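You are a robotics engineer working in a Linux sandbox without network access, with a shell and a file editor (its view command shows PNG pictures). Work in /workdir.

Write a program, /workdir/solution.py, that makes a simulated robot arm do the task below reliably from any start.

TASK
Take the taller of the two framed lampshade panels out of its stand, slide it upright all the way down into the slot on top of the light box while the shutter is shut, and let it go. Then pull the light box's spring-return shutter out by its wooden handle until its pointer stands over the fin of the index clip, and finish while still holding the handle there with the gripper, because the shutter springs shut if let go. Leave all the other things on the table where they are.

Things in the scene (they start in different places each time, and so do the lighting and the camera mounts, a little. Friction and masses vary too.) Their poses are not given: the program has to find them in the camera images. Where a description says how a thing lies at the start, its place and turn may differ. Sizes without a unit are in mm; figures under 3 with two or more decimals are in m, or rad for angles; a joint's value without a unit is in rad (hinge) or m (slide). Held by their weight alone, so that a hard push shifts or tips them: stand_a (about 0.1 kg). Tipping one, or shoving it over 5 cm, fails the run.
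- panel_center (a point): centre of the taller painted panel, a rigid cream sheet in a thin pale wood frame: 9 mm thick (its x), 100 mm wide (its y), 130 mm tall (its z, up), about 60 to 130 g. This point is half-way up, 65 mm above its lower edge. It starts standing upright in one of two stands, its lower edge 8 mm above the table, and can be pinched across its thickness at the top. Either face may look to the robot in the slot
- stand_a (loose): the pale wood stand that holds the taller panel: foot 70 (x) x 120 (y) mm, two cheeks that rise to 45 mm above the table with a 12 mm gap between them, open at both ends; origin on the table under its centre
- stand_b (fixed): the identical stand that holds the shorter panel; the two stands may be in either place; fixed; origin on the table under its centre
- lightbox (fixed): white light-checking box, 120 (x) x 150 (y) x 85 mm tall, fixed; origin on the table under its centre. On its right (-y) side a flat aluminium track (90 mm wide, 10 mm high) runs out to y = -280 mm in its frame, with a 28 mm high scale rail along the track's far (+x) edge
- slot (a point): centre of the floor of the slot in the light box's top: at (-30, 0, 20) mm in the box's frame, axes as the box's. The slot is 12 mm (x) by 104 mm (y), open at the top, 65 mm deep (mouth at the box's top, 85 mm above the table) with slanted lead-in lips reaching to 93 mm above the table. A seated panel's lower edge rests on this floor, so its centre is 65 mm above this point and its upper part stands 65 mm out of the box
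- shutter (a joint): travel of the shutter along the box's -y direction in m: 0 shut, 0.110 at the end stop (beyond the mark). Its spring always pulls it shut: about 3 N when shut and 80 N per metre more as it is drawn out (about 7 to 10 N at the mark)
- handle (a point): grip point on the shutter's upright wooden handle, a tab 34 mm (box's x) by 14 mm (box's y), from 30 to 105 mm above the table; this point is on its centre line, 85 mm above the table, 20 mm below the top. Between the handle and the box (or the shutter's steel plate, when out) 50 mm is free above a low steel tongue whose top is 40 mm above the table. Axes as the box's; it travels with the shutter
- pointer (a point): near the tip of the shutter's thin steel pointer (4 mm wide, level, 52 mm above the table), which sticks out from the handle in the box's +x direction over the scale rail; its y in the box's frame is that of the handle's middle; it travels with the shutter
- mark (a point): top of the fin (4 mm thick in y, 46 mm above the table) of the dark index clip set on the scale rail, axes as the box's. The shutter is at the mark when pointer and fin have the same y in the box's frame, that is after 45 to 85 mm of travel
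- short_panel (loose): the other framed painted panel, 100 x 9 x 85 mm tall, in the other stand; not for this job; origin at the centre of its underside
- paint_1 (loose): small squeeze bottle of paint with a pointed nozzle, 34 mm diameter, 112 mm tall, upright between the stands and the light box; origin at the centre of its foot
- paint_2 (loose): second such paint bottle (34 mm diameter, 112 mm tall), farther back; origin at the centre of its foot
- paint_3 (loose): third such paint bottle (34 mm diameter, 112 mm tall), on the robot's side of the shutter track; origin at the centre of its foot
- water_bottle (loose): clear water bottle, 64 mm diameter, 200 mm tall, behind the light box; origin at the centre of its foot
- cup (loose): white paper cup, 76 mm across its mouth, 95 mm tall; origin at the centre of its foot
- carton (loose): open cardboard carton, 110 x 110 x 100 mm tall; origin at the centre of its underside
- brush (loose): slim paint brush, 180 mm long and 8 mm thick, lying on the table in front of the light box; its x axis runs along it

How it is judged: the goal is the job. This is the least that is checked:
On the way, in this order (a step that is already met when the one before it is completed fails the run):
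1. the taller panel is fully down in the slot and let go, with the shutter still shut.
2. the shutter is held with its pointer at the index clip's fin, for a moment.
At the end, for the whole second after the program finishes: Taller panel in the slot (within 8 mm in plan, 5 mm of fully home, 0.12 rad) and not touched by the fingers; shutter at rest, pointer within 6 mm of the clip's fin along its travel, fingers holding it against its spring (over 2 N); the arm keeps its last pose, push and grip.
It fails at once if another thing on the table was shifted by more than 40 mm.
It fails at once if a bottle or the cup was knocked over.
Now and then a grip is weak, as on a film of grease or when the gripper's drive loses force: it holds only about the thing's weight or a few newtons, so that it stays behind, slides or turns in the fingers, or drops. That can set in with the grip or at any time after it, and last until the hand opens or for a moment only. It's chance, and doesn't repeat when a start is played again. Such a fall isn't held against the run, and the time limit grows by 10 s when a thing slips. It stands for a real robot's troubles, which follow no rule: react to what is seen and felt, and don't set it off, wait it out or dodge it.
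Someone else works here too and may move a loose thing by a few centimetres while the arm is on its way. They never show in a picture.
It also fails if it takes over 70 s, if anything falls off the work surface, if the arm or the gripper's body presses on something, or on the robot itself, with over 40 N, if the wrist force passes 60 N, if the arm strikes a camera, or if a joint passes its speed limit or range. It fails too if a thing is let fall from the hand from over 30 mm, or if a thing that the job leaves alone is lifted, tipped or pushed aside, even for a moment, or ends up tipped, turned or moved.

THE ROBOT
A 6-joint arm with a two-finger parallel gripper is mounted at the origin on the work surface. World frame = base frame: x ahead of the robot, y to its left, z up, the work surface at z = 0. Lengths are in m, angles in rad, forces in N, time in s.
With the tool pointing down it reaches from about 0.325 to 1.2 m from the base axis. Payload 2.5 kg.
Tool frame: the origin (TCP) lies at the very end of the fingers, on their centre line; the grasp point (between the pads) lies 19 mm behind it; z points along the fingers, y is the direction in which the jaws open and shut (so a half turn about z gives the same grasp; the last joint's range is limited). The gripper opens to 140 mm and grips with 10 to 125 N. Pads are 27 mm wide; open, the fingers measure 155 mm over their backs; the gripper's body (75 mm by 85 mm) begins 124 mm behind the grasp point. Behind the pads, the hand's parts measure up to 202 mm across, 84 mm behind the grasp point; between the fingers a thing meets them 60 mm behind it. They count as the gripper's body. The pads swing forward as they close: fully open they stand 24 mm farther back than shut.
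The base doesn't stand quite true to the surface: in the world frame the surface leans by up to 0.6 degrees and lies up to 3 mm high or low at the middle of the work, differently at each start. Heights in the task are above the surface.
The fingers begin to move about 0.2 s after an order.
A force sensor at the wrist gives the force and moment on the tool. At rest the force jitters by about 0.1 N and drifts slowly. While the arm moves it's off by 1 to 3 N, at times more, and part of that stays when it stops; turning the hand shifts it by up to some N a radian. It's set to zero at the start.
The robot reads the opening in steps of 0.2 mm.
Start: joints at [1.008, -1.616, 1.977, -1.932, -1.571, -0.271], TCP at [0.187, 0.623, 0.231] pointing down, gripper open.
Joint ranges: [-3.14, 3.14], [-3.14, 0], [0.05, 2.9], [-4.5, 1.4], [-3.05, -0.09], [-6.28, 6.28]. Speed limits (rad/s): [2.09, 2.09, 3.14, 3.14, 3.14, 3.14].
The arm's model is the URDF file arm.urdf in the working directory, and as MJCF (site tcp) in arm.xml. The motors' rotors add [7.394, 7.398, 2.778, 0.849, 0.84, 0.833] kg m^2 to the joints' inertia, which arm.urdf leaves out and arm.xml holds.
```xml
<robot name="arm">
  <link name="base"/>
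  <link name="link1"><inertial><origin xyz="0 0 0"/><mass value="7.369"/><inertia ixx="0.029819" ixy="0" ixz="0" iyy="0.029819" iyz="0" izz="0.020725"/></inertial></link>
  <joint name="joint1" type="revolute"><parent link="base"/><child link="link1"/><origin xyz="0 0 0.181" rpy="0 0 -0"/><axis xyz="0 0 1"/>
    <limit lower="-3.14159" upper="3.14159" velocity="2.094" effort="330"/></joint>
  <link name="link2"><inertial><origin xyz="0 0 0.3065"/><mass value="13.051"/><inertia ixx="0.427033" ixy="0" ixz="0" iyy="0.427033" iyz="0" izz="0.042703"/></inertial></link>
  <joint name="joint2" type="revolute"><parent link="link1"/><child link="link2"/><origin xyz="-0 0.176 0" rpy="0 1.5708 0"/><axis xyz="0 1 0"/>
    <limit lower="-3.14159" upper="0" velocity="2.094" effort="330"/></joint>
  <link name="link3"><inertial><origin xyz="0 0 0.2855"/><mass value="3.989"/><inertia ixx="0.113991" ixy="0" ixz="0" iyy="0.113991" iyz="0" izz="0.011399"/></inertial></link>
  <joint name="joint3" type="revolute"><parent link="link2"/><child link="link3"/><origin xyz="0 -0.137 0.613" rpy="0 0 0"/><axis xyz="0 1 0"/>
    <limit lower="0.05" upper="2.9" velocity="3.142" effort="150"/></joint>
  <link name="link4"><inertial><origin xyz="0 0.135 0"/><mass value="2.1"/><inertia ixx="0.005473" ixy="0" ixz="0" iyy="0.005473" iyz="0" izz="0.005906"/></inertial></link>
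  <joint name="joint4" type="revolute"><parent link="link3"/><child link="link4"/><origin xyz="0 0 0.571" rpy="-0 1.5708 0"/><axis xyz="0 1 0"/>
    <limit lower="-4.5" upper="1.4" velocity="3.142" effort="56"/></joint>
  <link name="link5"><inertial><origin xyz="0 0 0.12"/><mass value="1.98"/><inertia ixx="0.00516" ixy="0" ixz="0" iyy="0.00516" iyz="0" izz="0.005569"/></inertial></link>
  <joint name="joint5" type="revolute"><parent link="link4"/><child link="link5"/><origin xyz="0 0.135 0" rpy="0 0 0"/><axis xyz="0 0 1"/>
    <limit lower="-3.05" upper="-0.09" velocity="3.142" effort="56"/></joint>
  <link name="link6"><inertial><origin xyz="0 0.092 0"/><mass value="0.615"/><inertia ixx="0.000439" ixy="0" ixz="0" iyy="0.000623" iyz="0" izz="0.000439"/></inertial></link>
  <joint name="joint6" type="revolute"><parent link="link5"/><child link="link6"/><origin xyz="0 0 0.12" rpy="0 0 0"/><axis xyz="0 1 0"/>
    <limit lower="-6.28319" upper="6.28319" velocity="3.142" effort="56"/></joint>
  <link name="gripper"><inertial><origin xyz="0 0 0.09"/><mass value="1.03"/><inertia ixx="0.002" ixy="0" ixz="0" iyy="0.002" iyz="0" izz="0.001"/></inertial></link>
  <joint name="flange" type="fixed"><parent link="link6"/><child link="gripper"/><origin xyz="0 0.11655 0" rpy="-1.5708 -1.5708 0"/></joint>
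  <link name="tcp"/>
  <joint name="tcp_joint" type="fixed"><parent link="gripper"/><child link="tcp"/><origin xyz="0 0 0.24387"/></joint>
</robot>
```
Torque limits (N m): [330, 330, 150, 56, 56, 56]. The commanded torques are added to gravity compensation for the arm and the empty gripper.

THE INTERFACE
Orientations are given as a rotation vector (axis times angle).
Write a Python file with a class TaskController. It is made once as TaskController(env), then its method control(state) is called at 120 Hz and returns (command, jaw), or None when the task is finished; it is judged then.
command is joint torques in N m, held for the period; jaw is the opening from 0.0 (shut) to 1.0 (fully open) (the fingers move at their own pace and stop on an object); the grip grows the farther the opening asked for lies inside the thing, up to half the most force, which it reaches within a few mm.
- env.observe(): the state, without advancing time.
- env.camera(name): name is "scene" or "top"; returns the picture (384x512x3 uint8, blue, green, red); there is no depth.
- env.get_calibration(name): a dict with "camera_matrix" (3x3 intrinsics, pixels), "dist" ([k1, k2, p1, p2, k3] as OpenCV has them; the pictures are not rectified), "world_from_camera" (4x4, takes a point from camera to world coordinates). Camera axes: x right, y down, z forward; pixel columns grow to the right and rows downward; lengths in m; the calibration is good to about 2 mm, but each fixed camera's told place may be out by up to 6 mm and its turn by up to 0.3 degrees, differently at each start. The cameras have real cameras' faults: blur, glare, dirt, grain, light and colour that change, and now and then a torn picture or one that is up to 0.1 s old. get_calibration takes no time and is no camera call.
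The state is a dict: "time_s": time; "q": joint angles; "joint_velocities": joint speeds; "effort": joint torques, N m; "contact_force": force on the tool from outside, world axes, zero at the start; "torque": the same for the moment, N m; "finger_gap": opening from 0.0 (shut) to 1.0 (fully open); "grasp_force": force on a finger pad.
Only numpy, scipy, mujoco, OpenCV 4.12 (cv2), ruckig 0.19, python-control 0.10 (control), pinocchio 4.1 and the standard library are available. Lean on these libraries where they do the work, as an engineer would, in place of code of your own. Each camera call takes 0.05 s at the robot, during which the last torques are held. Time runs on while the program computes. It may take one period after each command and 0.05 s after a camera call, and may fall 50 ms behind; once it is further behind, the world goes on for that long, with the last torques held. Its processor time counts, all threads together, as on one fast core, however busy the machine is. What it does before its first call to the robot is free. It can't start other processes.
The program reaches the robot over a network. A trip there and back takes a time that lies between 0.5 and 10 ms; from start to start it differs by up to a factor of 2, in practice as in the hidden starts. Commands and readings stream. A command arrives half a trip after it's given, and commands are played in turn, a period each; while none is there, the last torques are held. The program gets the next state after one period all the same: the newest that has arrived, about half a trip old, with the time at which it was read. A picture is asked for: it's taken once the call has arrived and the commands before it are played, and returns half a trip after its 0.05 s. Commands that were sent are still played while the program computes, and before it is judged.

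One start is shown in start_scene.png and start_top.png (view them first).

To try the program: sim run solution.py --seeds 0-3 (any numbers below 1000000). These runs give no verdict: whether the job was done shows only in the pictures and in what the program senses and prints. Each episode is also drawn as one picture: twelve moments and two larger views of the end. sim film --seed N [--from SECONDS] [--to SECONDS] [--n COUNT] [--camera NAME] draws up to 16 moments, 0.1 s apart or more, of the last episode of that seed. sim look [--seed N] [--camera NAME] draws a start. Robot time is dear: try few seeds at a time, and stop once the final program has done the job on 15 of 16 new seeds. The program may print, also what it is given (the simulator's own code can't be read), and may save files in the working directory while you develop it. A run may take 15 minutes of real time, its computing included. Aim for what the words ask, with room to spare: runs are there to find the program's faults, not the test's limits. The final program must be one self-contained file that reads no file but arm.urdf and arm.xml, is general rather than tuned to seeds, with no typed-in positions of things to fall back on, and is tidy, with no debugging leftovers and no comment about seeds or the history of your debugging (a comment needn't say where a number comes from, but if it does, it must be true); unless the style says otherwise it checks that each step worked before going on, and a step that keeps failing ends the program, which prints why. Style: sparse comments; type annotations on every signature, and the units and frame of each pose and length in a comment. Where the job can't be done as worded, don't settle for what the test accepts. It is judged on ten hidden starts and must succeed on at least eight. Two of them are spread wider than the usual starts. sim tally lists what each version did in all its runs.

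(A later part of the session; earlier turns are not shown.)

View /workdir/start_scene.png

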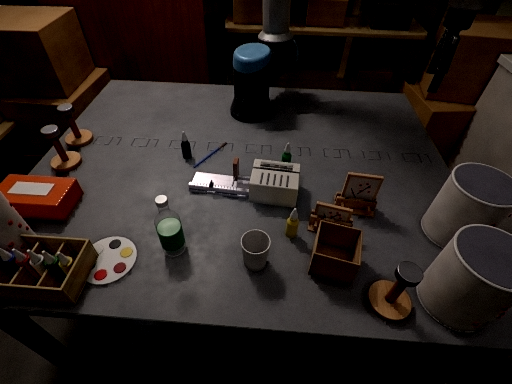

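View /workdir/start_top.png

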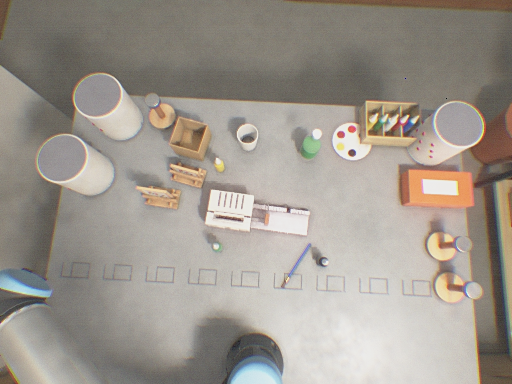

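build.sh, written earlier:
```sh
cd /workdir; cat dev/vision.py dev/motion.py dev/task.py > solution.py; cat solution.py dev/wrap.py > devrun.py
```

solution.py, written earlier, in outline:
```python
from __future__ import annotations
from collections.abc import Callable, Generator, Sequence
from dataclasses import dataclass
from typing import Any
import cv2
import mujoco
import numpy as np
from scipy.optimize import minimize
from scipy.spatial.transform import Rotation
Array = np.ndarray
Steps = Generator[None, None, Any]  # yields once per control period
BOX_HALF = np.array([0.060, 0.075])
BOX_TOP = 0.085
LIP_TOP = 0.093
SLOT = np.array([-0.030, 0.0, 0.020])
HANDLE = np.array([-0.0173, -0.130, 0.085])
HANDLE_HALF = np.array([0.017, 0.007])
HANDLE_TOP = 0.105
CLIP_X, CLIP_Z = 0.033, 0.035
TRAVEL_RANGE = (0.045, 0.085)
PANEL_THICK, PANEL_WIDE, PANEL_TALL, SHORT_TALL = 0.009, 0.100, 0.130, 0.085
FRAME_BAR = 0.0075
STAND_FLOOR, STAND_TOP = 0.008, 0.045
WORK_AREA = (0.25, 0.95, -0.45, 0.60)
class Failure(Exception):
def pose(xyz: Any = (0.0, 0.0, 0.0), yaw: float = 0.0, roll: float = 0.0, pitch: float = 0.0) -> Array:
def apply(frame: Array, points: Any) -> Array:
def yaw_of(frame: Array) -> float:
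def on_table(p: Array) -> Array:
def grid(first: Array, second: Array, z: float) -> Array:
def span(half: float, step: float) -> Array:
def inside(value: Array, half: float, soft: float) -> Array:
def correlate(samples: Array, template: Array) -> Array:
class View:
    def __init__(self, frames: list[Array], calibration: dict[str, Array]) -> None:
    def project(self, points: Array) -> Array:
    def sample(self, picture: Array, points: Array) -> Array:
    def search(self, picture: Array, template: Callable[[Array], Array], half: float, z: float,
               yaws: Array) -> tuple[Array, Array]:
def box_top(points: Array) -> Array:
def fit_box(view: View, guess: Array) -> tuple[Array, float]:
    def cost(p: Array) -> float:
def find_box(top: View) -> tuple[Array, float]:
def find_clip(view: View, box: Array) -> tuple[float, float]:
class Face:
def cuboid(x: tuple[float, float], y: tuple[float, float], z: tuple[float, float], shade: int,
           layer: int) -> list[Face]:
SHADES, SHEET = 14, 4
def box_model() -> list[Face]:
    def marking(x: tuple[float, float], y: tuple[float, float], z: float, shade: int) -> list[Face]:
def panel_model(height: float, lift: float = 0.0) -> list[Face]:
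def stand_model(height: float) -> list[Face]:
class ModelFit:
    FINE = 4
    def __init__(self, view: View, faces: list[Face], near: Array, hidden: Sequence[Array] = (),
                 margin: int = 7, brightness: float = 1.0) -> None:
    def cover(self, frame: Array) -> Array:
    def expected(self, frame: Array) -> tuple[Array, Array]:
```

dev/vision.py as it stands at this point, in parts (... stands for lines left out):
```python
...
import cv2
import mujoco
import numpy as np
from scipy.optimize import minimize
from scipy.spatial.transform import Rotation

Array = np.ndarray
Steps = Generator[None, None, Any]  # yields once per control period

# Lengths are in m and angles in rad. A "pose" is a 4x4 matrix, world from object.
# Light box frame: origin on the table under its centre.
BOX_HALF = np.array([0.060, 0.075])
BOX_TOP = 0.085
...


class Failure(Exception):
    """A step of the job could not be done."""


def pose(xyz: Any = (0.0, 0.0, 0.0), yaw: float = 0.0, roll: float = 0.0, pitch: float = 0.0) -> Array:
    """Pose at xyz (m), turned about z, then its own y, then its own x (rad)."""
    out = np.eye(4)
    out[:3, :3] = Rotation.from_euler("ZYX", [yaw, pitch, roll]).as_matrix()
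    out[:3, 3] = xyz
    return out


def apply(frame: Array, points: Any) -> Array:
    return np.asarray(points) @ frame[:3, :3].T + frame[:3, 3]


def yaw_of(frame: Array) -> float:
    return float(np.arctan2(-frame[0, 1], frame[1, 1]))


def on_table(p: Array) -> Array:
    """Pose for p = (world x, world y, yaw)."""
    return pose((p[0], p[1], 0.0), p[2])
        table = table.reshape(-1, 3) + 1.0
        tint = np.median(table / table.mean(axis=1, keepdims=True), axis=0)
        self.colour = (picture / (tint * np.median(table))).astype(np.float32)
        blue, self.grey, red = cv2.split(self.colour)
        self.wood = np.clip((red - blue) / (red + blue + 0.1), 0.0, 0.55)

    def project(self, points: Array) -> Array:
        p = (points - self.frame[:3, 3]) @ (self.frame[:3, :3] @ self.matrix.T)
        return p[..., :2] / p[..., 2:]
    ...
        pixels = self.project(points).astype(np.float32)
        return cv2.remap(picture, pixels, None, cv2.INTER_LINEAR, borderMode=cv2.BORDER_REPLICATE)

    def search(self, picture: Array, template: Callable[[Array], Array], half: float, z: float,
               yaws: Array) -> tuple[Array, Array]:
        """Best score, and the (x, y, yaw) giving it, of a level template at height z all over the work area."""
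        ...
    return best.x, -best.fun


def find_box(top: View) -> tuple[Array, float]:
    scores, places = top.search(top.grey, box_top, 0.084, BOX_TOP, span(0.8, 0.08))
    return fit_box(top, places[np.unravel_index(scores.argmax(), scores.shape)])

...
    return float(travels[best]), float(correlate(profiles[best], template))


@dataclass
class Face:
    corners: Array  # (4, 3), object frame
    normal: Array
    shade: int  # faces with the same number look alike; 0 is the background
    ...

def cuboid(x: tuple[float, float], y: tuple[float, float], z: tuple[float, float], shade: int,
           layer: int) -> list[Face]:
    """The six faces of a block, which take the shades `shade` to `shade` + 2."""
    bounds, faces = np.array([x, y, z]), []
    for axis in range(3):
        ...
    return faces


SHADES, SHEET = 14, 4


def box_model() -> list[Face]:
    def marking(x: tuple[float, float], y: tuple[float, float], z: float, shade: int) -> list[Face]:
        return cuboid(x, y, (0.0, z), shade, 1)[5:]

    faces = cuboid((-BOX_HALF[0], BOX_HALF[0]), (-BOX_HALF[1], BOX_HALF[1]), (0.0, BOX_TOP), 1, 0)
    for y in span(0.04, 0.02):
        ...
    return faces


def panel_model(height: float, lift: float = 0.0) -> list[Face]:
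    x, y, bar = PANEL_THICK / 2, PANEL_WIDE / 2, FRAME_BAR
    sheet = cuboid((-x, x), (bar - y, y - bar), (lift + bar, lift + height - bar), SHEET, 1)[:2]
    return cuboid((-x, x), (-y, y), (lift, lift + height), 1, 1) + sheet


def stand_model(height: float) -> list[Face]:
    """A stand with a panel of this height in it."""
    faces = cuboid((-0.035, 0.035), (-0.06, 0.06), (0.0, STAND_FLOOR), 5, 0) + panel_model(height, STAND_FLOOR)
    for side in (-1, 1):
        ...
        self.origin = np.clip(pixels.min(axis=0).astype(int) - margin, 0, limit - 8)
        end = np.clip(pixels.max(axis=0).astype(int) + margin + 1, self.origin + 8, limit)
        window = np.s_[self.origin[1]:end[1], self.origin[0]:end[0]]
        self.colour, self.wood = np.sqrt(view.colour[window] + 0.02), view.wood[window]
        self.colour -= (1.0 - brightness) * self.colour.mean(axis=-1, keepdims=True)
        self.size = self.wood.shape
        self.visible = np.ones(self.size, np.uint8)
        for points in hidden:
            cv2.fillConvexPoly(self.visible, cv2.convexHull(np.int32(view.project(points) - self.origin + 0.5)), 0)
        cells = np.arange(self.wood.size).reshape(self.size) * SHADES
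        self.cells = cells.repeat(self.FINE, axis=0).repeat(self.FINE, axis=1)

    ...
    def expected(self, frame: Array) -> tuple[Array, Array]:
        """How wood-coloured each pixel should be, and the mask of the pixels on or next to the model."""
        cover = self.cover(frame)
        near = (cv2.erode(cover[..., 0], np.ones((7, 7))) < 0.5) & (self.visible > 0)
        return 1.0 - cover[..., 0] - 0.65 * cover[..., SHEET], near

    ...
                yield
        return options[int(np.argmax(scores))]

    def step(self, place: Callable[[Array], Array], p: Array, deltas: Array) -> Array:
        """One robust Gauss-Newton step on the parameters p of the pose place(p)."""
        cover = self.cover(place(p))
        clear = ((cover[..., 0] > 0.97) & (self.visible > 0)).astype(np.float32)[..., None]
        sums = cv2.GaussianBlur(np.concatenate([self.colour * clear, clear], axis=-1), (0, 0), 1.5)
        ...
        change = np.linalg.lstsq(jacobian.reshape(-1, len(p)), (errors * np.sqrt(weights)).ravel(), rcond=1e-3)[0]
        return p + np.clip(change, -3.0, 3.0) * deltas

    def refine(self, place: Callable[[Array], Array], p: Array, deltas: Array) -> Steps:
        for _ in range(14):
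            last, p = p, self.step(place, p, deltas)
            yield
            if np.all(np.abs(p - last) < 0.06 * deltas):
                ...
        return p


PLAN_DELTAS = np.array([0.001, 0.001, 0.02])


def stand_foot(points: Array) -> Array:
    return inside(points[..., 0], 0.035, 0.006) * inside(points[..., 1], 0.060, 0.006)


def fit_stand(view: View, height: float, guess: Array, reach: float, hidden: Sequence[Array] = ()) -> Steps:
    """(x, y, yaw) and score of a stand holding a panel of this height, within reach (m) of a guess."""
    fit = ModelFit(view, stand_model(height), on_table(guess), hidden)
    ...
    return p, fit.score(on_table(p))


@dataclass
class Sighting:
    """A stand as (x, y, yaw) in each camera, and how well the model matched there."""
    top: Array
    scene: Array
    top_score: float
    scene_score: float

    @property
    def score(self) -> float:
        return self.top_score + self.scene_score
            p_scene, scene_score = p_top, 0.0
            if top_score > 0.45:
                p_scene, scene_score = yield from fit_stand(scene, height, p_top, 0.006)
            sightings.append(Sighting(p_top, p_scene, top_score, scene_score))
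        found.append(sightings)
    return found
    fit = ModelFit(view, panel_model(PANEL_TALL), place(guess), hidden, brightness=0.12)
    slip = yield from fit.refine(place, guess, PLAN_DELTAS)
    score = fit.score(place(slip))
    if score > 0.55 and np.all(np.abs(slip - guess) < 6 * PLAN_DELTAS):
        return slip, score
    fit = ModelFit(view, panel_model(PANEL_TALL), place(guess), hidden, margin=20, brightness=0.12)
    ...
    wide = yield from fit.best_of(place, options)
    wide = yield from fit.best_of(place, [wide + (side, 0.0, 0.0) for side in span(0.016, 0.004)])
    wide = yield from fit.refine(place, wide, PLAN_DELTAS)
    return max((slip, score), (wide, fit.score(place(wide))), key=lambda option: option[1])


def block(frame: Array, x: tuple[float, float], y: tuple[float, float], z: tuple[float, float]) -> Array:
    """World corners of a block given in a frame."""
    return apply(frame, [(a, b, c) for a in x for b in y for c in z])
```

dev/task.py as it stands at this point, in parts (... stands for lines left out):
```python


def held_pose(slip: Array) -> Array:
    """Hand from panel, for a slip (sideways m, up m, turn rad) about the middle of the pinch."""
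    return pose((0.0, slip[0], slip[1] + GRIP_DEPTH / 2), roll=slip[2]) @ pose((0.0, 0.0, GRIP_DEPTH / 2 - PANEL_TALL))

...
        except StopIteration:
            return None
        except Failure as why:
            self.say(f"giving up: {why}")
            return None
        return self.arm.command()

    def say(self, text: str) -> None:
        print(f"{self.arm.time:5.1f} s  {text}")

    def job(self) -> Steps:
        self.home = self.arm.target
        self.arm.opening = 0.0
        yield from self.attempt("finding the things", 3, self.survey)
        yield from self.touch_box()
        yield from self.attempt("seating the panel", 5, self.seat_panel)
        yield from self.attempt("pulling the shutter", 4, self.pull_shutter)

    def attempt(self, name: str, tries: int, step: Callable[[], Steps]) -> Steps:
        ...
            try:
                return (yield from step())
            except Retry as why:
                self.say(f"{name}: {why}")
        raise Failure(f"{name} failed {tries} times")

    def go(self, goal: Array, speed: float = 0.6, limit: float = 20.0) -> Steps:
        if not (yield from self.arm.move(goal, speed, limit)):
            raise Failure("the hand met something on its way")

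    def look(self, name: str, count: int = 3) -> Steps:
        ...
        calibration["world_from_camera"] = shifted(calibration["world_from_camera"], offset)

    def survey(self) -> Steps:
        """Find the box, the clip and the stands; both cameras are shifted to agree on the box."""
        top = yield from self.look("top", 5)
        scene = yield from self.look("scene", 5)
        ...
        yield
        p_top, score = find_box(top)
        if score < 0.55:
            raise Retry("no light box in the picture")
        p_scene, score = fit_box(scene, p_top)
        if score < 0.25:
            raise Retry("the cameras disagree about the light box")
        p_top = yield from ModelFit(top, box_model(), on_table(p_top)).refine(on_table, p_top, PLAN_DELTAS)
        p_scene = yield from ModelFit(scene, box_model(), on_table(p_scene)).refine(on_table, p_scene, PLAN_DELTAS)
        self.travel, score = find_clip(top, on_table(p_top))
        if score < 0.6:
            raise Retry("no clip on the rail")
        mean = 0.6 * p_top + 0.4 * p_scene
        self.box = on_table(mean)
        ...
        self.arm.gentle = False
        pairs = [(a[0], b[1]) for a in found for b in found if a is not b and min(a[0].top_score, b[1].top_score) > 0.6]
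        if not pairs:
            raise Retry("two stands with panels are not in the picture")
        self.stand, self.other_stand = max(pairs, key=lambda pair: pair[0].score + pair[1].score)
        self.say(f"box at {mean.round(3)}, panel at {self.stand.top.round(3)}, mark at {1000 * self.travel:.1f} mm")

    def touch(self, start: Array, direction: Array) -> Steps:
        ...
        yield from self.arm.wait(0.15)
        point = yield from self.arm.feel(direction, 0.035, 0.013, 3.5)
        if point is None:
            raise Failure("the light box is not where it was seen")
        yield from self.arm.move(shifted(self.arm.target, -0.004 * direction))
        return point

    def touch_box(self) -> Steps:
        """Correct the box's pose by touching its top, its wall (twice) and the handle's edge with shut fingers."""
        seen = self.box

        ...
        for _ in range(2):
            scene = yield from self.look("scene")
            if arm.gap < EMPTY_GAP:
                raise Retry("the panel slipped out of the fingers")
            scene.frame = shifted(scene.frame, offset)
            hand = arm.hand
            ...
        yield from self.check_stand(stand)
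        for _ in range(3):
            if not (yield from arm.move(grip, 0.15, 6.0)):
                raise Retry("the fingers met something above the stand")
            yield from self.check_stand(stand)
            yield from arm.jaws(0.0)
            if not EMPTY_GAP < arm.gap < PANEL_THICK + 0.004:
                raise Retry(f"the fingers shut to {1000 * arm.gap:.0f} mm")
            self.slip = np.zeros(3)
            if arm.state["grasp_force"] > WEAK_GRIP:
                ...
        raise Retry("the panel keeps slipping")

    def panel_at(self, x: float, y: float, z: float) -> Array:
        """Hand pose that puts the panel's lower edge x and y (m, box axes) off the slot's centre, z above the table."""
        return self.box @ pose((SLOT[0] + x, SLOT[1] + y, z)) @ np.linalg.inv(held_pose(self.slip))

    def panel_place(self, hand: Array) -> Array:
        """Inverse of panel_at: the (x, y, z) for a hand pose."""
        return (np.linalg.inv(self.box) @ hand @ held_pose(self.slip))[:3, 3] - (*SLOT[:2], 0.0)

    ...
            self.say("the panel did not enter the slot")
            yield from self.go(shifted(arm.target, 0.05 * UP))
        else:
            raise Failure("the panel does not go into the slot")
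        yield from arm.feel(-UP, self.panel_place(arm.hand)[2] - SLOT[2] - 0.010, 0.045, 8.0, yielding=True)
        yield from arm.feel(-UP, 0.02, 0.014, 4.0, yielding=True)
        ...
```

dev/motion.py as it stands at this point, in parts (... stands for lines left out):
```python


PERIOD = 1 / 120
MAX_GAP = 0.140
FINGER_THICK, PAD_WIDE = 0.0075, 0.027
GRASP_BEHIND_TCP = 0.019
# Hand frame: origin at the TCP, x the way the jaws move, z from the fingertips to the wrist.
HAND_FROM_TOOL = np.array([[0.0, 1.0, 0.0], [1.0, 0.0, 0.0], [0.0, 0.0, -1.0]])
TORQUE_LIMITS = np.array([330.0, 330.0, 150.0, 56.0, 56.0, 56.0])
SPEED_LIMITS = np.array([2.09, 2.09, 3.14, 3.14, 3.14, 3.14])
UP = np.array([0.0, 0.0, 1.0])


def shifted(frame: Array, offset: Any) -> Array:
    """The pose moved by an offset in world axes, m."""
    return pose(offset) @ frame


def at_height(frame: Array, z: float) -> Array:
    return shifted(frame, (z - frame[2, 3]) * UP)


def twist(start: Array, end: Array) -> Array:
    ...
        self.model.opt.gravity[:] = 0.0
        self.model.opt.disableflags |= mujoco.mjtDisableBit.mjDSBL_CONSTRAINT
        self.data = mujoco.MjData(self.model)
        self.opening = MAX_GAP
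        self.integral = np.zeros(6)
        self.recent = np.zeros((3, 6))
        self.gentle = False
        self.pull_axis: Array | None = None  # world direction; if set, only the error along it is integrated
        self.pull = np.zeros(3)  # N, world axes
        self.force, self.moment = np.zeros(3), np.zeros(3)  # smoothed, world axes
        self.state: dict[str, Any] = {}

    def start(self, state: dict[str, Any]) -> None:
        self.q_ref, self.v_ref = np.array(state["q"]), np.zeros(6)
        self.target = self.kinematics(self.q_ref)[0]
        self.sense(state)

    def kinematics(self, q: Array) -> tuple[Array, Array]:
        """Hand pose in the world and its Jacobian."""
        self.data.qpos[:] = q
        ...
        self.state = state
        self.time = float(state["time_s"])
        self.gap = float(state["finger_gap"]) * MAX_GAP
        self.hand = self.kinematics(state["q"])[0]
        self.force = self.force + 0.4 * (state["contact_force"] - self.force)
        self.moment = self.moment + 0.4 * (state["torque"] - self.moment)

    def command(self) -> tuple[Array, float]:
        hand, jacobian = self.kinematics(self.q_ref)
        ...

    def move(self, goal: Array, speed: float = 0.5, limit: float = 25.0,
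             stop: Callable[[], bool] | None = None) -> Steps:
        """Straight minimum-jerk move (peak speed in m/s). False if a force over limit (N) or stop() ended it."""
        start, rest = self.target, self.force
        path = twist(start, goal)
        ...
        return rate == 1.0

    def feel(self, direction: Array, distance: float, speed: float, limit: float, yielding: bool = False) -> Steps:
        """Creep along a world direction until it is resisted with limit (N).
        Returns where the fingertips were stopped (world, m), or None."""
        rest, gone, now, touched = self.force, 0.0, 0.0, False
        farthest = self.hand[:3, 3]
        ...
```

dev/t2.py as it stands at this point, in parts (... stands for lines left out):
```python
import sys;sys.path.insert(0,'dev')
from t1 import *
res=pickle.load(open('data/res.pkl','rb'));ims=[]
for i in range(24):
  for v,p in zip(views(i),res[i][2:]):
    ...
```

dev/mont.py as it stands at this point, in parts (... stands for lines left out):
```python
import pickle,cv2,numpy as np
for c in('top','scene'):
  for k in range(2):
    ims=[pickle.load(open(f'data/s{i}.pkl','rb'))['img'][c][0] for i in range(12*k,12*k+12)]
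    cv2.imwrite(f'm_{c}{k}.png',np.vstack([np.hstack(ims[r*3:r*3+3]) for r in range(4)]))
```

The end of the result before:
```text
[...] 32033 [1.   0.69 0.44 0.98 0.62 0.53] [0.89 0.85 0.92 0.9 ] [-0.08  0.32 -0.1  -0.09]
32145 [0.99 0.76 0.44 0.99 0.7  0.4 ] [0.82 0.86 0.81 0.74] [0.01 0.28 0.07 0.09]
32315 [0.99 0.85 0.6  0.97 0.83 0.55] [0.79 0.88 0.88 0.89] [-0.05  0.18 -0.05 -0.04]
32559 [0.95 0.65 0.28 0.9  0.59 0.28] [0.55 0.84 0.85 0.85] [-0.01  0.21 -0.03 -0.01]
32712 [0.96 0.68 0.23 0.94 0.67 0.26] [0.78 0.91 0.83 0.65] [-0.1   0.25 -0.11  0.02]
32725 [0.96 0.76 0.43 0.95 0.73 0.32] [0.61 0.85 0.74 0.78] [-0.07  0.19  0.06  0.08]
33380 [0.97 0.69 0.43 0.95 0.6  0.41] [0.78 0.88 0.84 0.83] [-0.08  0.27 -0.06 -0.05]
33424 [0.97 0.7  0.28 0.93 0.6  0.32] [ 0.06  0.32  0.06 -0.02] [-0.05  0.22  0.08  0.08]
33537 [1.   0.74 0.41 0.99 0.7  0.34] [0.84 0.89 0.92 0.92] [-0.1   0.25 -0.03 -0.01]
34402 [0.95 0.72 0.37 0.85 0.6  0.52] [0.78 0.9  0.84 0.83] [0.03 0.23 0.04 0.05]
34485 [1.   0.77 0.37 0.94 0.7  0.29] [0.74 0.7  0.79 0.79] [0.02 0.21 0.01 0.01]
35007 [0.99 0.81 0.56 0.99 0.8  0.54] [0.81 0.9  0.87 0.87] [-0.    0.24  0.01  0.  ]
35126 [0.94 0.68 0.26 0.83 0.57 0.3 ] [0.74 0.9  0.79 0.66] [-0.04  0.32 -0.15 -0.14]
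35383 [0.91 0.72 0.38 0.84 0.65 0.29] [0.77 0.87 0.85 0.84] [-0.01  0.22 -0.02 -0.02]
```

```bash
cd /workdir; python - <<'E'
s=open('dev/vision.py').read()
s='''"""Seat the taller lampshade panel in the light box, then hold the shutter at the index clip.

The cameras find the things, a few touches of the fixed box tie them to the robot's frame,
and the job runs as a generator that is advanced once per control period.
"""
'''+s
s=s.replace("# Lengths are in m and angles in rad. A \"pose\" is a 4x4 matrix, world from object.\n","# Lengths are in m, angles in rad, forces in N. A pose is a 4x4 matrix, world from object unless\n# said otherwise; a plan place (x, y, yaw) is in the world frame too.\n\n")
s=s.replace("""        blue, self.grey, red = cv2.split(self.colour)
        self.wood = np.clip((red - blue) / (red + blue + 0.1), 0.0, 0.55)
""","""        blue, self.grey, red = cv2.split(self.colour)
        self.wood = np.clip((red - blue) / (red + blue + 0.1), 0.0, 0.55)
        self.tone = np.sqrt(self.colour + 0.02)
""")
s=s.replace("""        self.colour, self.wood = np.sqrt(view.colour[window] + 0.02), view.wood[window]
        self.colour -= (1.0 - brightness) * self.colour.mean(axis=-1, keepdims=True)
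""","""        tone = view.tone[window]
        self.colour = tone - (1.0 - brightness) * tone.mean(axis=-1, keepdims=True)
        self.wood = tone @ (-1.0, 0.5, 0.5)
""")
s=s.replace("""        self.visible = np.ones(self.size, np.uint8)
        for points in hidden:
            cv2.fillConvexPoly(self.visible, cv2.convexHull(np.int32(view.project(points) - self.origin + 0.5)), 0)
""","""        self.visible = ~view.mask(hidden)[window]
""").replace("(self.visible > 0)","self.visible")
s=s.replace("    def search(",'''    def mask(self, point_sets: Sequence[Array]) -> Array:
        """The pixels covered by the sets' convex hulls."""
        covered = np.zeros(self.grey.shape, np.uint8)
        for points in point_sets:
            cv2.fillConvexPoly(covered, cv2.convexHull(np.int32(self.project(points) + 0.5)), 1)
        return covered > 0

    def detail(self) -> Array:
        """The picture without grain and without broad light and shade."""
        return cv2.GaussianBlur(self.tone, (0, 0), 0.7) - cv2.GaussianBlur(self.tone, (0, 0), 2.0)

    def search(''')
a=s.index("def fit_stand");b=s.index("@dataclass\nclass Sighting")
s=s[:a]+'''def fit_stand(view: View, height: float, guess: Array, reach: float) -> Steps:
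    """(x, y, yaw) and score of a stand holding a panel of this height (m), within reach (m) of a guess."""
    fit = ModelFit(view, stand_model(height), on_table(guess))
    p = guess
    for axis in np.eye(3)[:2]:
        p = yield from fit.best_of(on_table, [p + s * axis for s in span(reach, 0.003)])
    p = yield from fit.refine(on_table, p)
    return p, fit.score(on_table(p))


'''+s[b:]
s=s.replace("    scene_score: float\n","    scene_score: float\n    view: View  # the scene picture it was made from\n").replace("top_score, scene_score))","top_score, scene_score, scene))")
s=s.replace("""    return max((slip, score), (wide, fit.score(place(wide))), key=lambda option: option[1])""","""    wide_score = fit.score(place(wide))
    return (wide, wide_score) if wide_score > score + 0.08 else (slip, score)""")
s=s.replace("\n\nPLAN_DELTAS = np.array([0.001, 0.001, 0.02])\n","").replace("    FINE = 4\n","    FINE = 4  # drawn pixels per picture pixel, each way\n    DELTAS = np.array([0.001, 0.001, 0.02])  # finite differences for a fit's two shifts (m) and one turn (rad)\n")
s=s.replace(", PLAN_DELTAS)",")").replace("6 * PLAN_DELTAS","6 * fit.DELTAS").replace(", deltas: Array)",")").replace("self.step(place, p, deltas)","self.step(place, p)").replace("deltas","self.DELTAS")
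s=s.replace("def pose(xyz: Any = (0.0, 0.0, 0.0), yaw: float = 0.0, roll: float = 0.0, pitch: float = 0.0)","def pose(xyz: ArrayLike = (0.0, 0.0, 0.0), yaw: float = 0.0, roll: float = 0.0)").replace("then its own y, then its own x (rad)","then about its own x (rad)").replace('"ZYX", [yaw, pitch, roll]','"ZX", [yaw, roll]').replace("points: Any","points: ArrayLike").replace("from scipy.opt","from numpy.typing import ArrayLike\nfrom scipy.opt")
s=s.replace("def yaw_of(frame: Array) -> float:\n    return float(np.arctan2(-frame[0, 1], frame[1, 1]))\n\n\n","")
s=s.replace('''    """A step of the job could not be done."""
''','''    """The job cannot go on."""


class Retry(Exception):
    """A step did not work and can be tried again."""
''')
s=s.replace("SHADES, SHEET = 14, 4\n\n\n","").replace("@dataclass\nclass Face","SHADES, SHEET = 14, 4  # number of shades in a model, and the one of the panel's sheet\n\n\n@dataclass\nclass Face")
s=s.replace("def panel_model(height: float, lift: float = 0.0) -> list[Face]:\n","def panel_model(height: float, lift: float = 0.0) -> list[Face]:\n    \"\"\"A panel of this height (m) in the panel frame, raised by lift (m).\"\"\"\n").replace("A stand with a panel of this height in it.","A stand holding a panel of this height (m), in the stand frame.").replace("def box_model() -> list[Face]:\n","def box_model() -> list[Face]:\n    \"\"\"The light box with its vents, groove, lips and slot, in its own frame.\"\"\"\n\n").replace("def stand_foot(points: Array) -> Array:\n","def stand_foot(points: Array) -> Array:\n    \"\"\"1 on a stand's foot and 0 around it, at points of its frame.\"\"\"\n").replace("def find_box(top: View) -> tuple[Array, float]:\n","def find_box(top: View) -> tuple[Array, float]:\n").replace("corners: Array  # (4, 3), object frame","corners: Array  # (4, 3), m, object frame").replace("The six faces of a block, which","The six faces of a block (m, object frame), which").replace("of a block given in a frame","of a block given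 in a frame, m")
open('dev/vision.py','w').write(s)
s=open('dev/motion.py').read()
s=s.replace("offset: Any","offset: ArrayLike").replace("PERIOD = 1 / 120\nMAX_GAP = 0.140\nFINGER_THICK, PAD_WIDE = 0.0075, 0.027\nGRASP_BEHIND_TCP = 0.019","PERIOD = 1 / 120  # s\nMAX_GAP, FINGER_THICK, PAD_WIDE, GRASP_BEHIND_TCP = 0.140, 0.0075, 0.027, 0.019  # m").replace("56.0, 56.0, 56.0])","56.0, 56.0, 56.0])  # N m").replace("3.14, 3.14])","3.14, 3.14])  # rad/s")
s=s.replace("        self.force, self.moment = np.zeros(3), np.zeros(3)  # smoothed, world axes\n","        self.force = np.zeros(3)  # N, world axes, smoothed\n").replace('        self.moment = self.moment + 0.4 * (state["torque"] - self.moment)\n','')
s=s.replace("self.opening = MAX_GAP\n","self.opening = MAX_GAP  # m, as ordered\n").replace("        self.state: dict[str, Any] = {}\n","        self.state: dict[str, Any] = {}\n        self.q_ref, self.v_ref = np.zeros(6), np.zeros(6)\n        self.target, self.hand = np.eye(4), np.eye(4)  # wanted and measured hand pose\n        self.time, self.gap, self.grip = 0.0, MAX_GAP, 0.0  # s, m, N on a pad\n")
s=s.replace("""self.q_ref, self.v_ref = np.array(state["q"]), np.zeros(6)""","""self.q_ref = np.array(state["q"])""").replace("[0]\n        self.sense(state)\n","[0]\n").replace("        self.hand = self.kinematics(state","        self.grip = float(state[\"grasp_force\"])\n        self.hand = self.kinematics(state")
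s=s.replace("def at_height(frame: Array, z: float) -> Array:\n","def at_height(frame: Array, z: float) -> Array:\n    \"\"\"The pose moved to a world height, m.\"\"\"\n")
s=s.replace('''"""Creep along a world direction until it is resisted with limit (N).
''','''"""Creep (m, m/s) along a world direction until resisted with limit (N), if yielding giving way sideways.
''').replace("Straight minimum-jerk move (peak speed in m/s). False if a force over limit (N) or stop() ended it.","Straight move to a hand pose (peak speed in m/s). False if a force over limit (N) or stop() ended it.")
open('dev/motion.py','w').write(s)
E
cat > dev/task.py <<'E'


CLEAR_HEIGHT = 0.143  # m above the table, for the carried panel's lower edge: over the paint bottles
TRAVEL_HEIGHT = 0.185  # m, world z of the empty fingertips: over the panels
GRIP_DEPTH = 0.042  # m, of the fingertips below the panel's top edge
PANEL_OPENING, NARROW_OPENING = 0.045, 0.036  # m
EMPTY_GAP = 0.004  # m: below this the fingers hold nothing
WEAK_GRIP = 25.0  # N on a pad


def held_pose(slip: Array) -> Array:
    """Hand from panel, for a slip (sideways m, up m, turn rad) about the middle of the pinch."""
    pinch = pose((0.0, slip[0], slip[1] + GRIP_DEPTH / 2), roll=slip[2])
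    return pinch @ pose((0.0, 0.0, GRIP_DEPTH / 2 - PANEL_TALL))


class TaskController:
    def __init__(self, env: Any) -> None:
        self.env = env
        self.arm = Arm()
        self.calibration = {name: dict(env.get_calibration(name)) for name in ("top", "scene")}
        self.steps: Steps | None = None
        self.home = np.eye(4)  # the starting hand pose, from which both cameras see the table
        self.box = np.eye(4)
        self.shift = np.zeros(3)  # m, world axes: from where the cameras put things to where they are
        self.travel = 0.0  # m, of the shutter to the mark
        self.stand: Sighting | None = None  # the taller panel's stand; None once it must be looked for anew
        self.other_stand = np.zeros(3)  # (x, y, yaw)
        self.slip = np.zeros(3)  # of the panel in the fingers, as held_pose takes it

    def control(self, state: dict[str, Any]) -> tuple[Array, float] | None:
        if self.steps is None:
            self.arm.start(state)
            self.steps = self.job()
        self.arm.sense(state)
        try:
            next(self.steps)
        except StopIteration:
            return None
        except Failure as why:
            self.say(f"giving up: {why}")
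            return None
        return self.arm.command()

    def say(self, text: str) -> None:
        print(f"{self.arm.time:5.1f} s  {text}")

    def job(self) -> Steps:
        self.home = self.arm.target
        self.arm.opening = 0.0
        yield from self.attempt("finding the things", 3, self.survey)
        yield from self.touch_box()
        yield from self.attempt("seating the panel", 4, self.seat_panel)
        self.say("the panel is seated and let go")
        yield from self.go(at_height(self.handle_grip(), TRAVEL_HEIGHT))
        yield from self.attempt("pulling the shutter", 4, self.pull_shutter)

    def attempt(self, name: str, tries: int, step: Callable[[], Steps]) -> Steps:
        for _ in range(tries):
            try:
                return (yield from step())
            except Retry as why:
                self.say(f"{name}: {why}")
        raise Failure(f"{name} failed {tries} times")

    def go(self, goal: Array, speed: float = 0.6, limit: float = 20.0) -> Steps:
        """Move through free space to a hand pose (m/s); a force over limit (N) ends the job."""
        if not (yield from self.arm.move(goal, speed, limit)):
            raise Failure("the hand met something on its way")

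    def look(self, name: str, count: int = 3) -> Steps:
        """A View made of several pictures, taken with the arm at rest."""
        yield from self.arm.settle()
        self.arm.gentle = True
        frames = []
        for _ in range(count):
            yield
            frames.append(self.env.camera(name))
        yield
        view = View(frames, self.calibration[name])
        self.arm.gentle = False
        return view

    def survey(self) -> Steps:
        """Find the box, the clip and the stands; both cameras are shifted to agree on the box."""
        views = {"top": (yield from self.look("top", 5)), "scene": (yield from self.look("scene", 5))}
        top, scene = views.values()
        self.arm.gentle = True
        yield
        p_top, score = find_box(top)
        if score < 0.55:
            raise Retry("no light box in the picture")
        places = {"top": p_top, "scene": fit_box(scene, p_top)[0]}
        for name, p in places.items():
            places[name] = yield from ModelFit(views[name], box_model(), on_table(p)).refine(on_table, p)
        self.travel, score = find_clip(top, on_table(places["top"]))
        if score < 0.6:
            raise Retry("no clip on the rail")
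        mean = 0.6 * places["top"] + 0.4 * places["scene"]
        self.box = on_table(mean)
        for name, view in views.items():
            view.frame = shifted(view.frame, np.append((mean - places[name])[:2], 0.0))
            self.calibration[name]["world_from_camera"] = view.frame
        found = yield from sight_stands(top, scene, (PANEL_TALL, SHORT_TALL), lambda _: True)
        self.arm.gentle = False
        pairs = [(a[0], b[1]) for a in found for b in found
                 if a is not b and min(a[0].top_score, b[1].top_score) > 0.6]
        if not pairs:
            raise Retry("two stands with panels are not in the picture")
        self.stand, other = max(pairs, key=lambda pair: pair[0].score + pair[1].score)
        self.other_stand = other.top
        self.say(f"box at {mean.round(3)}, panel at {self.stand.top.round(3)}, mark at {1000 * self.travel:.1f} mm")

    def touch(self, start: Array, direction: Array) -> Steps:
        """From a hand pose, feel along a world direction; returns the fingertips' place (world, m) at contact."""
        yield from self.go(start, 0.25, 10.0)
        yield from self.arm.wait(0.15)
        point = yield from self.arm.feel(direction, 0.035, 0.013, 3.5)
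        if point is None:
            raise Failure("the light box is not where it was seen")
        yield from self.go(shifted(self.arm.target, -0.004 * direction))
        return point

    def touch_box(self) -> Steps:
        """Correct the box's pose by touching its top, its wall (twice) and the handle's edge with shut fingers."""
        seen = self.box

        def hand(x: float, y: float, z: float) -> Array:  # m, box frame
            return self.box @ pose((x, y, z), -np.pi / 2)

        def correct(point: Array, axis: int, expected: float) -> None:  # world point; its box coordinate, m
            self.box = self.box @ pose(np.eye(3)[axis] * (apply(np.linalg.inv(self.box), point)[axis] - expected))

        wall, low = -BOX_HALF[1] - FINGER_THICK, BOX_TOP - 0.010
        yield from self.go(hand(0.03, -0.05, TRAVEL_HEIGHT), 0.8)
        correct((yield from self.touch(hand(0.03, -0.05, BOX_TOP + 0.012), -UP)), 2, BOX_TOP)
        yield from self.go(hand(0.035, wall - 0.016, BOX_TOP + 0.008))
        far = yield from self.touch(hand(0.035, wall - 0.016, low), seen[:3, 1])
        correct(far, 1, wall)
        near = yield from self.touch(hand(-0.035, wall - 0.005, low), seen[:3, 1])
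        self.box = pose(self.box[:3, 3], np.arctan2(far[1] - near[1], far[0] - near[0]))
        correct(near, 1, wall)
        edge = HANDLE[0] + HANDLE_HALF[0] + PAD_WIDE / 2
        yield from self.go(hand(edge + 0.016, wall - 0.010, HANDLE_TOP - 0.012))
        correct((yield from self.touch(hand(edge + 0.016, HANDLE[1], HANDLE_TOP - 0.012), -self.box[:3, 0])), 0, edge)
        change = twist(seen, self.box)
        self.shift = change[:3]
        if np.abs(self.shift).max() > 0.02 or abs(change[5]) > 0.06:
            raise Failure("touch and sight disagree about the light box")
        self.say(f"box felt {(1000 * self.shift).round(1)} mm from where it was seen")
        yield from self.go(at_height(self.arm.target, TRAVEL_HEIGHT))

    def seat_panel(self) -> Steps:
        if self.stand is None:
            yield from self.arm.jaws(PANEL_OPENING)
            yield from self.go(at_height(self.arm.target, max(self.home[2, 3], self.arm.target[2, 3])))
            yield from self.go(self.home, 0.7)
            if (yield from self.panel_is_seated()):
                return
            yield from self.find_stand_again()
        stand, self.stand = self.stand, None
        yield from self.take_panel(stand)
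        yield from self.insert_panel()
        yield from self.arm.jaws(NARROW_OPENING)
        yield from self.go(at_height(self.arm.target, max(TRAVEL_HEIGHT, self.arm.target[2, 3] + 0.05)))
        yield from self.go(at_height(self.handle_grip(), TRAVEL_HEIGHT))
        if not (yield from self.panel_is_seated()):
            raise Retry("the panel is not seen fully down in the slot")

    def find_stand_again(self) -> Steps:
        top = yield from self.look("top")
        scene = yield from self.look("scene")
        self.arm.gentle = True
        found = yield from sight_stands(top, scene, (PANEL_TALL, STAND_TOP / 2),
                                        lambda p: np.linalg.norm((p - self.other_stand)[:2]) > 0.04)
        self.arm.gentle = False
        if found:
            full, empty = max(found, key=lambda pair: max(pair[0].top_score, pair[1].top_score))
            if full.top_score > 0.65 and full.score > empty.score:
                self.stand = full
                return
        raise Failure("the panel is neither in its stand nor down in the slot, and cannot be picked up where it fell")

    def check_stand(self, stand: Sighting) -> Steps:
        """Compare the part of the panel that the hand leaves visible with the picture it was found in."""
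        view = yield from self.look("scene")
        panel = block(on_table(stand.scene), (-0.005, 0.005), (-0.054, 0.054), (0.035, 0.142))
        shown = view.mask([panel]) & ~view.mask([points - self.shift for points in self.arm.outline()])
        if shown.sum() > 40 and correlate(view.detail()[shown].ravel(), stand.view.detail()[shown].ravel()) < 0.66:
            raise Retry("the panel has been moved")

    def measure_slip(self, offset: Array, hidden: Sequence[Array] = ()) -> Steps:
        """Update how the panel sits in the fingers; offset (m, world axes) corrects the scene camera's place."""
        arm = self.arm
        for _ in range(2):
            view = yield from self.look("scene")
            if arm.gap < EMPTY_GAP:
                raise Retry("the panel slipped out of the fingers")
            view.frame, hand = shifted(view.frame, offset), arm.hand
            slip, score = yield from fit_panel(view, lambda p: hand @ held_pose(p), self.slip,
                                               [*hidden, *arm.outline()])
            if score > 0.3:
                if abs(slip[2]) < 0.03:  # within the noise: keep only the shift of the panel's centre
                    slip = np.array([slip[0] + slip[2] * (PANEL_TALL - GRIP_DEPTH) / 2, slip[1], 0.0])
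                self.slip = slip
                return
        self.say("the held panel cannot be made out: going on by feel")

    def take_panel(self, stand: Sighting) -> Steps:
        """Grip the panel and lift it clear, once it is seen to follow while still between the cheeks."""
        arm = self.arm
        frame = shifted(on_table(stand.top), self.shift)
        grip = frame @ pose((0.0, 0.0, STAND_FLOOR + PANEL_TALL - GRIP_DEPTH))
        offset = self.shift + np.append((stand.top - stand.scene)[:2], 0.0)
        cheeks = block(frame, (-0.02, 0.035), (-0.065, 0.065), (0.0, STAND_TOP + 0.003))
        arm.opening = PANEL_OPENING
        yield from self.go(shifted(grip, (GRIP_DEPTH + 0.035) * UP), 0.7)
        yield from self.check_stand(stand)
        if not (yield from arm.move(grip, 0.15, 6.0)):
            raise Retry("the fingers met something above the stand")
        yield from self.check_stand(stand)
        for last in (False, False, True):
            yield from arm.jaws(0.0)
            if not EMPTY_GAP < arm.gap < PANEL_THICK + 0.004:
                raise Retry(f"the fingers shut to {1000 * arm.gap:.0f} mm")
            self.slip = np.zeros(3)
            if arm.grip > WEAK_GRIP:
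                yield from self.go(shifted(grip, 0.022 * UP), 0.2)
                yield from self.measure_slip(offset, [cheeks])
                square = abs(self.slip[1]) < 0.009 and abs(self.slip[2]) < 0.07
                if arm.grip > WEAK_GRIP and (square or last):
                    yield from self.go(at_height(grip, self.panel_at(0.0, 0.0, CLEAR_HEIGHT)[2, 3]), 0.3)
                    return
                yield from arm.feel(-UP, 0.022, 0.02, 3.0)
            self.say(f"poor grip on the panel ({arm.grip:.0f} N, slid {-1000 * self.slip[1]:.0f} mm): gripping again")
            yield from arm.jaws(PANEL_OPENING)
            yield from self.go(grip, 0.15, 8.0)
        raise Retry("the grip on the panel stays weak")

    def panel_at(self, x: float, y: float, z: float) -> Array:
        """Hand pose that puts the panel's lower edge x and y (m, box axes) off the slot's centre, z above the table."""
        return self.box @ pose((SLOT[0] + x, SLOT[1] + y, z)) @ np.linalg.inv(held_pose(self.slip))

    def panel_place(self, hand: Array) -> Array:
        """Inverse of panel_at: the (x, y, z) for a hand pose."""
        return (np.linalg.inv(self.box) @ hand @ held_pose(self.slip))[:3, 3] - (*SLOT[:2], 0.0)

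    def box_outline(self) -> list[Array]:
        """World points around the part of the box that hides a panel in the slot from the scene camera."""
        return [block(self.box, (SLOT[0], BOX_HALF[0]), (-BOX_HALF[1], BOX_HALF[1]), (0.0, LIP_TOP))]

    def centre_on_lips(self) -> Steps:
        """With the lower edge between the slanted lips, touch both; returns panel_at's x (m) half-way between."""
        arm, axis = self.arm, self.box[:3, 0]
        start, reach = shifted(arm.target, 0.003 * UP), []
        for side in (1.0, -1.0):
            yield from self.go(start)
            yield from arm.wait(0.15)
            point = yield from arm.feel(side * axis, 0.014, 0.012, 2.0)
            if point is None:
                return 0.0
            reach.append(axis @ (point - start[:3, 3]))
        return self.panel_place(start)[0] + sum(reach) / 2

    def enter_slot(self) -> Steps:
        """Bring the lower edge through the slot's mouth, searching by feel if it catches; True if nothing stops it."""
        arm, x = self.arm, 0.0
        for count, y in enumerate((0.0, 0.0, 0.003, -0.003, 0.006, -0.006)):
            yield from self.go(self.panel_at(x, y, LIP_TOP + 0.004))
            yield from arm.settle()
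            if (yield from arm.feel(-UP, 0.033, 0.02, 2.5)) is None:
                return True
            if self.panel_place(arm.hand)[2] < BOX_TOP - 0.012:
                return True
            self.say("the panel caught at the slot's mouth")
            if count == 0:
                x = yield from self.centre_on_lips()
        return False

    def insert_panel(self) -> Steps:
        arm = self.arm
        yield from self.go(self.panel_at(0.0, 0.0, CLEAR_HEIGHT), 0.5)
        for _ in range(3):
            yield from self.measure_slip(self.shift)
            if (yield from self.enter_slot()):
                yield from self.measure_slip(self.shift, self.box_outline())
                if self.panel_place(arm.hand)[2] < BOX_TOP - 0.010:
                    break
                self.say("the panel slid in the fingers instead of entering the slot")
            yield from self.go(shifted(arm.target, 0.045 * UP), 0.2)
        else:
            raise Failure("the panel does not go into the slot")
        yield from arm.feel(-UP, self.panel_place(arm.hand)[2] - SLOT[2] - 0.010, 0.045, 8.0, yielding=True)
        yield from arm.feel(-UP, 0.02, 0.014, 4.0, yielding=True)
        yield from self.go(shifted(arm.target, 0.001 * UP))

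    def panel_is_seated(self) -> Steps:
        view = yield from self.look("scene")
        view.frame = shifted(view.frame, self.shift)
        seated = self.box @ pose(SLOT + (PANEL_TALL - GRIP_DEPTH) * UP)
        off, score = yield from fit_panel(view, lambda p: seated @ held_pose(p), np.zeros(3), self.box_outline())
        return score > 0.35 and np.all(np.abs(off) < (0.008, 0.010, 0.1))

    def handle_grip(self) -> Array:
        """Hand pose for the shut shutter's handle, one finger on each side along its travel."""
        return self.box @ pose(HANDLE - GRASP_BEHIND_TCP * UP, -np.pi / 2)

    def pull_shutter(self) -> Steps:
        arm, grip, out = self.arm, self.handle_grip(), -self.box[:3, 1]
        yield from arm.jaws(NARROW_OPENING)
        yield from self.go(grip, 0.2, 8.0)
        yield from arm.settle()
        rest = arm.force
        arm.pull_axis = out
        yield from arm.jaws(0.0)
        width = arm.gap

        def slack() -> bool:
            return abs(arm.gap - width) > 0.002 or arm.grip < WEAK_GRIP

        if abs(width - 2 * HANDLE_HALF[1]) < 0.004 and (
                yield from arm.move(shifted(grip, self.travel * out), 0.08, 25.0, slack)):
            yield from arm.settle()
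            yield from arm.wait(0.4)
            spring = (rest - arm.force) @ out
            off = twist(grip, arm.hand)[:3] @ out - self.travel
            if not slack() and spring > 3.0 and abs(off) < 0.0015:
                self.say(f"holding the shutter {1000 * off:+.1f} mm from the mark as seen, against {spring:.1f} N")
                return
        fault = f"poor hold on the handle (opening {1000 * arm.gap:.1f} mm, grip {arm.grip:.0f} N)"
        yield from self.go(grip, 0.08, 25.0)
        yield from arm.jaws(NARROW_OPENING)
        arm.pull_axis = None
        raise Retry(fault)
E
python - <<'E'
s=open('/workdir/dev/wrap.py').read()
s=s[:s.index("    def truth")]+'''    def measure_slip(s,*a):
        yield from super().measure_slip(*a); s.say(f'slip {s.slip*1000} grip {s.arm.grip:.0f}')
_fp=fit_panel
def fit_panel(*a):
    r=yield from _fp(*a); print('        fit',r[0]*1000,round(r[1],2)); return r
_ss=sight_stands
def sight_stands(*a):
    r=yield from _ss(*a); print('        stands',[[(round(x.top_score,2),round(x.scene_score,2)) for x in y] for y in r]); return r
'''
open('/workdir/dev/wrap.py','w').write(s)
E
sh dev/build.sh; cat > dev/t9.py <<'E'
import sys;sys.path[:0]=['.','dev']
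from solution import *
import pickle
def run(g):
    try:
        while 1: next(g)
    except StopIteration as e: return e.value
res=pickle.load(open('data/res.pkl','rb'))
for i in range(24):
    d=pickle.load(open(f'data/s{i}.pkl','rb'));top,sc=[View(d['img'][c],d['cal'][c]) for c in('top','scene')];b,b2,pt,ps=res[i]
    b2=run(ModelFit(sc,box_model(),on_table(b2)).refine(on_table,b2));sc.frame=shifted(sc.frame,(*(b-b2)[:2],0))
    F=run(sight_stands(top,sc,(.13,.085),lambda _:True))
    P=sorted([(a[0].score+b[1].score,a[0],b[1]) for a in F for b in F if a is not b and min(a[0].top_score,b[1].top_score)>.6],key=lambda x:-x[0])
    w=[p for p in P if np.linalg.norm(p[1].top[:2]-pt[:2])>.02];e,_=run(fit_stand(top,.0225,P[0][1].top,.006));e2=run(fit_stand(sc,.0225,e,.006))
    print(i,((P[0][1].top-pt)*1e3).round(1),'margin %.2f'%(P[0][0]-(w[0][0] if w else 0)),'top %.2f %.2f'%(P[0][1].top_score,P[0][2].top_score),'vs empty %.2f'%(P[0][1].score-_-e2[1]))
E
OMP_NUM_THREADS=1 python dev/t9.py
```

```text
0 [ 0.1  0.4 -0.8] margin 0.47 top 0.93 0.91 vs empty 0.51
1 [0.  0.  0.8] margin 0.97 top 0.77 0.92 vs empty 0.50
2 [ 0.2 -0.   3.5] margin 3.34 top 0.87 0.85 vs empty 0.38
3 [0.3 0.1 6.4] margin 0.62 top 0.92 0.95 vs empty 0.26
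4 [ 0.  -0.1  1.3] margin 0.54 top 0.93 0.85 vs empty 0.18
5 [-0.  -0.  -0.6] margin 3.41 top 0.90 0.88 vs empty 0.19
6 [ 0.  -0.   0.3] margin 0.50 top 0.94 0.93 vs empty 0.29
7 [ 0.1 -0.3 -0.8] margin 0.30 top 0.86 0.86 vs empty 0.16
8 [-0.3  0.3 10.9] margin 0.20 top 0.85 0.90 vs empty 0.17
9 [-0.3 -0.8  5.5] margin 0.62 top 0.92 0.93 vs empty 0.22
10 [ 0.  -0.   0.4] margin 0.65 top 0.86 0.92 vs empty 0.36
11 [0.  0.  0.2] margin 0.53 top 0.94 0.95 vs empty 0.22
12 [ 0.  -0.   0.4] margin 0.49 top 0.92 0.88 vs empty 0.23
13 [-0.   0.  -2.1] margin 0.27 top 0.86 0.94 vs empty 0.05
14 [-0. -0.  1.] margin 3.12 top 0.85 0.80 vs empty 0.42
15 [ 0.  -0.1  0.2] margin 3.42 top 0.89 0.91 vs empty 0.29
16 [-0.1 -0.3 -0.2] margin 0.71 top 0.90 0.90 vs empty 0.16
17 [ 0.   0.  -0.7] margin 0.53 top 0.95 0.88 vs empty 0.64
18 [ 0.  -0.1  0.2] margin 0.58 top 0.91 0.94 vs empty 0.12
19 [-0.2 -0.3 -5.4] margin 0.25 top 0.91 0.83 vs empty 0.14
20 [ 0.1 -0.2  2.8] margin 3.12 top 0.89 0.86 vs empty 0.48
21 [-0.   0.  -0.2] margin 0.43 top 0.87 0.93 vs empty 0.17
22 [ 0.  -0.1  0.6] margin 3.30 top 0.88 0.88 vs empty 0.57
23 [0.1 0.1 5.1] margin 0.26 top 0.92 0.91 vs empty 0.06
```

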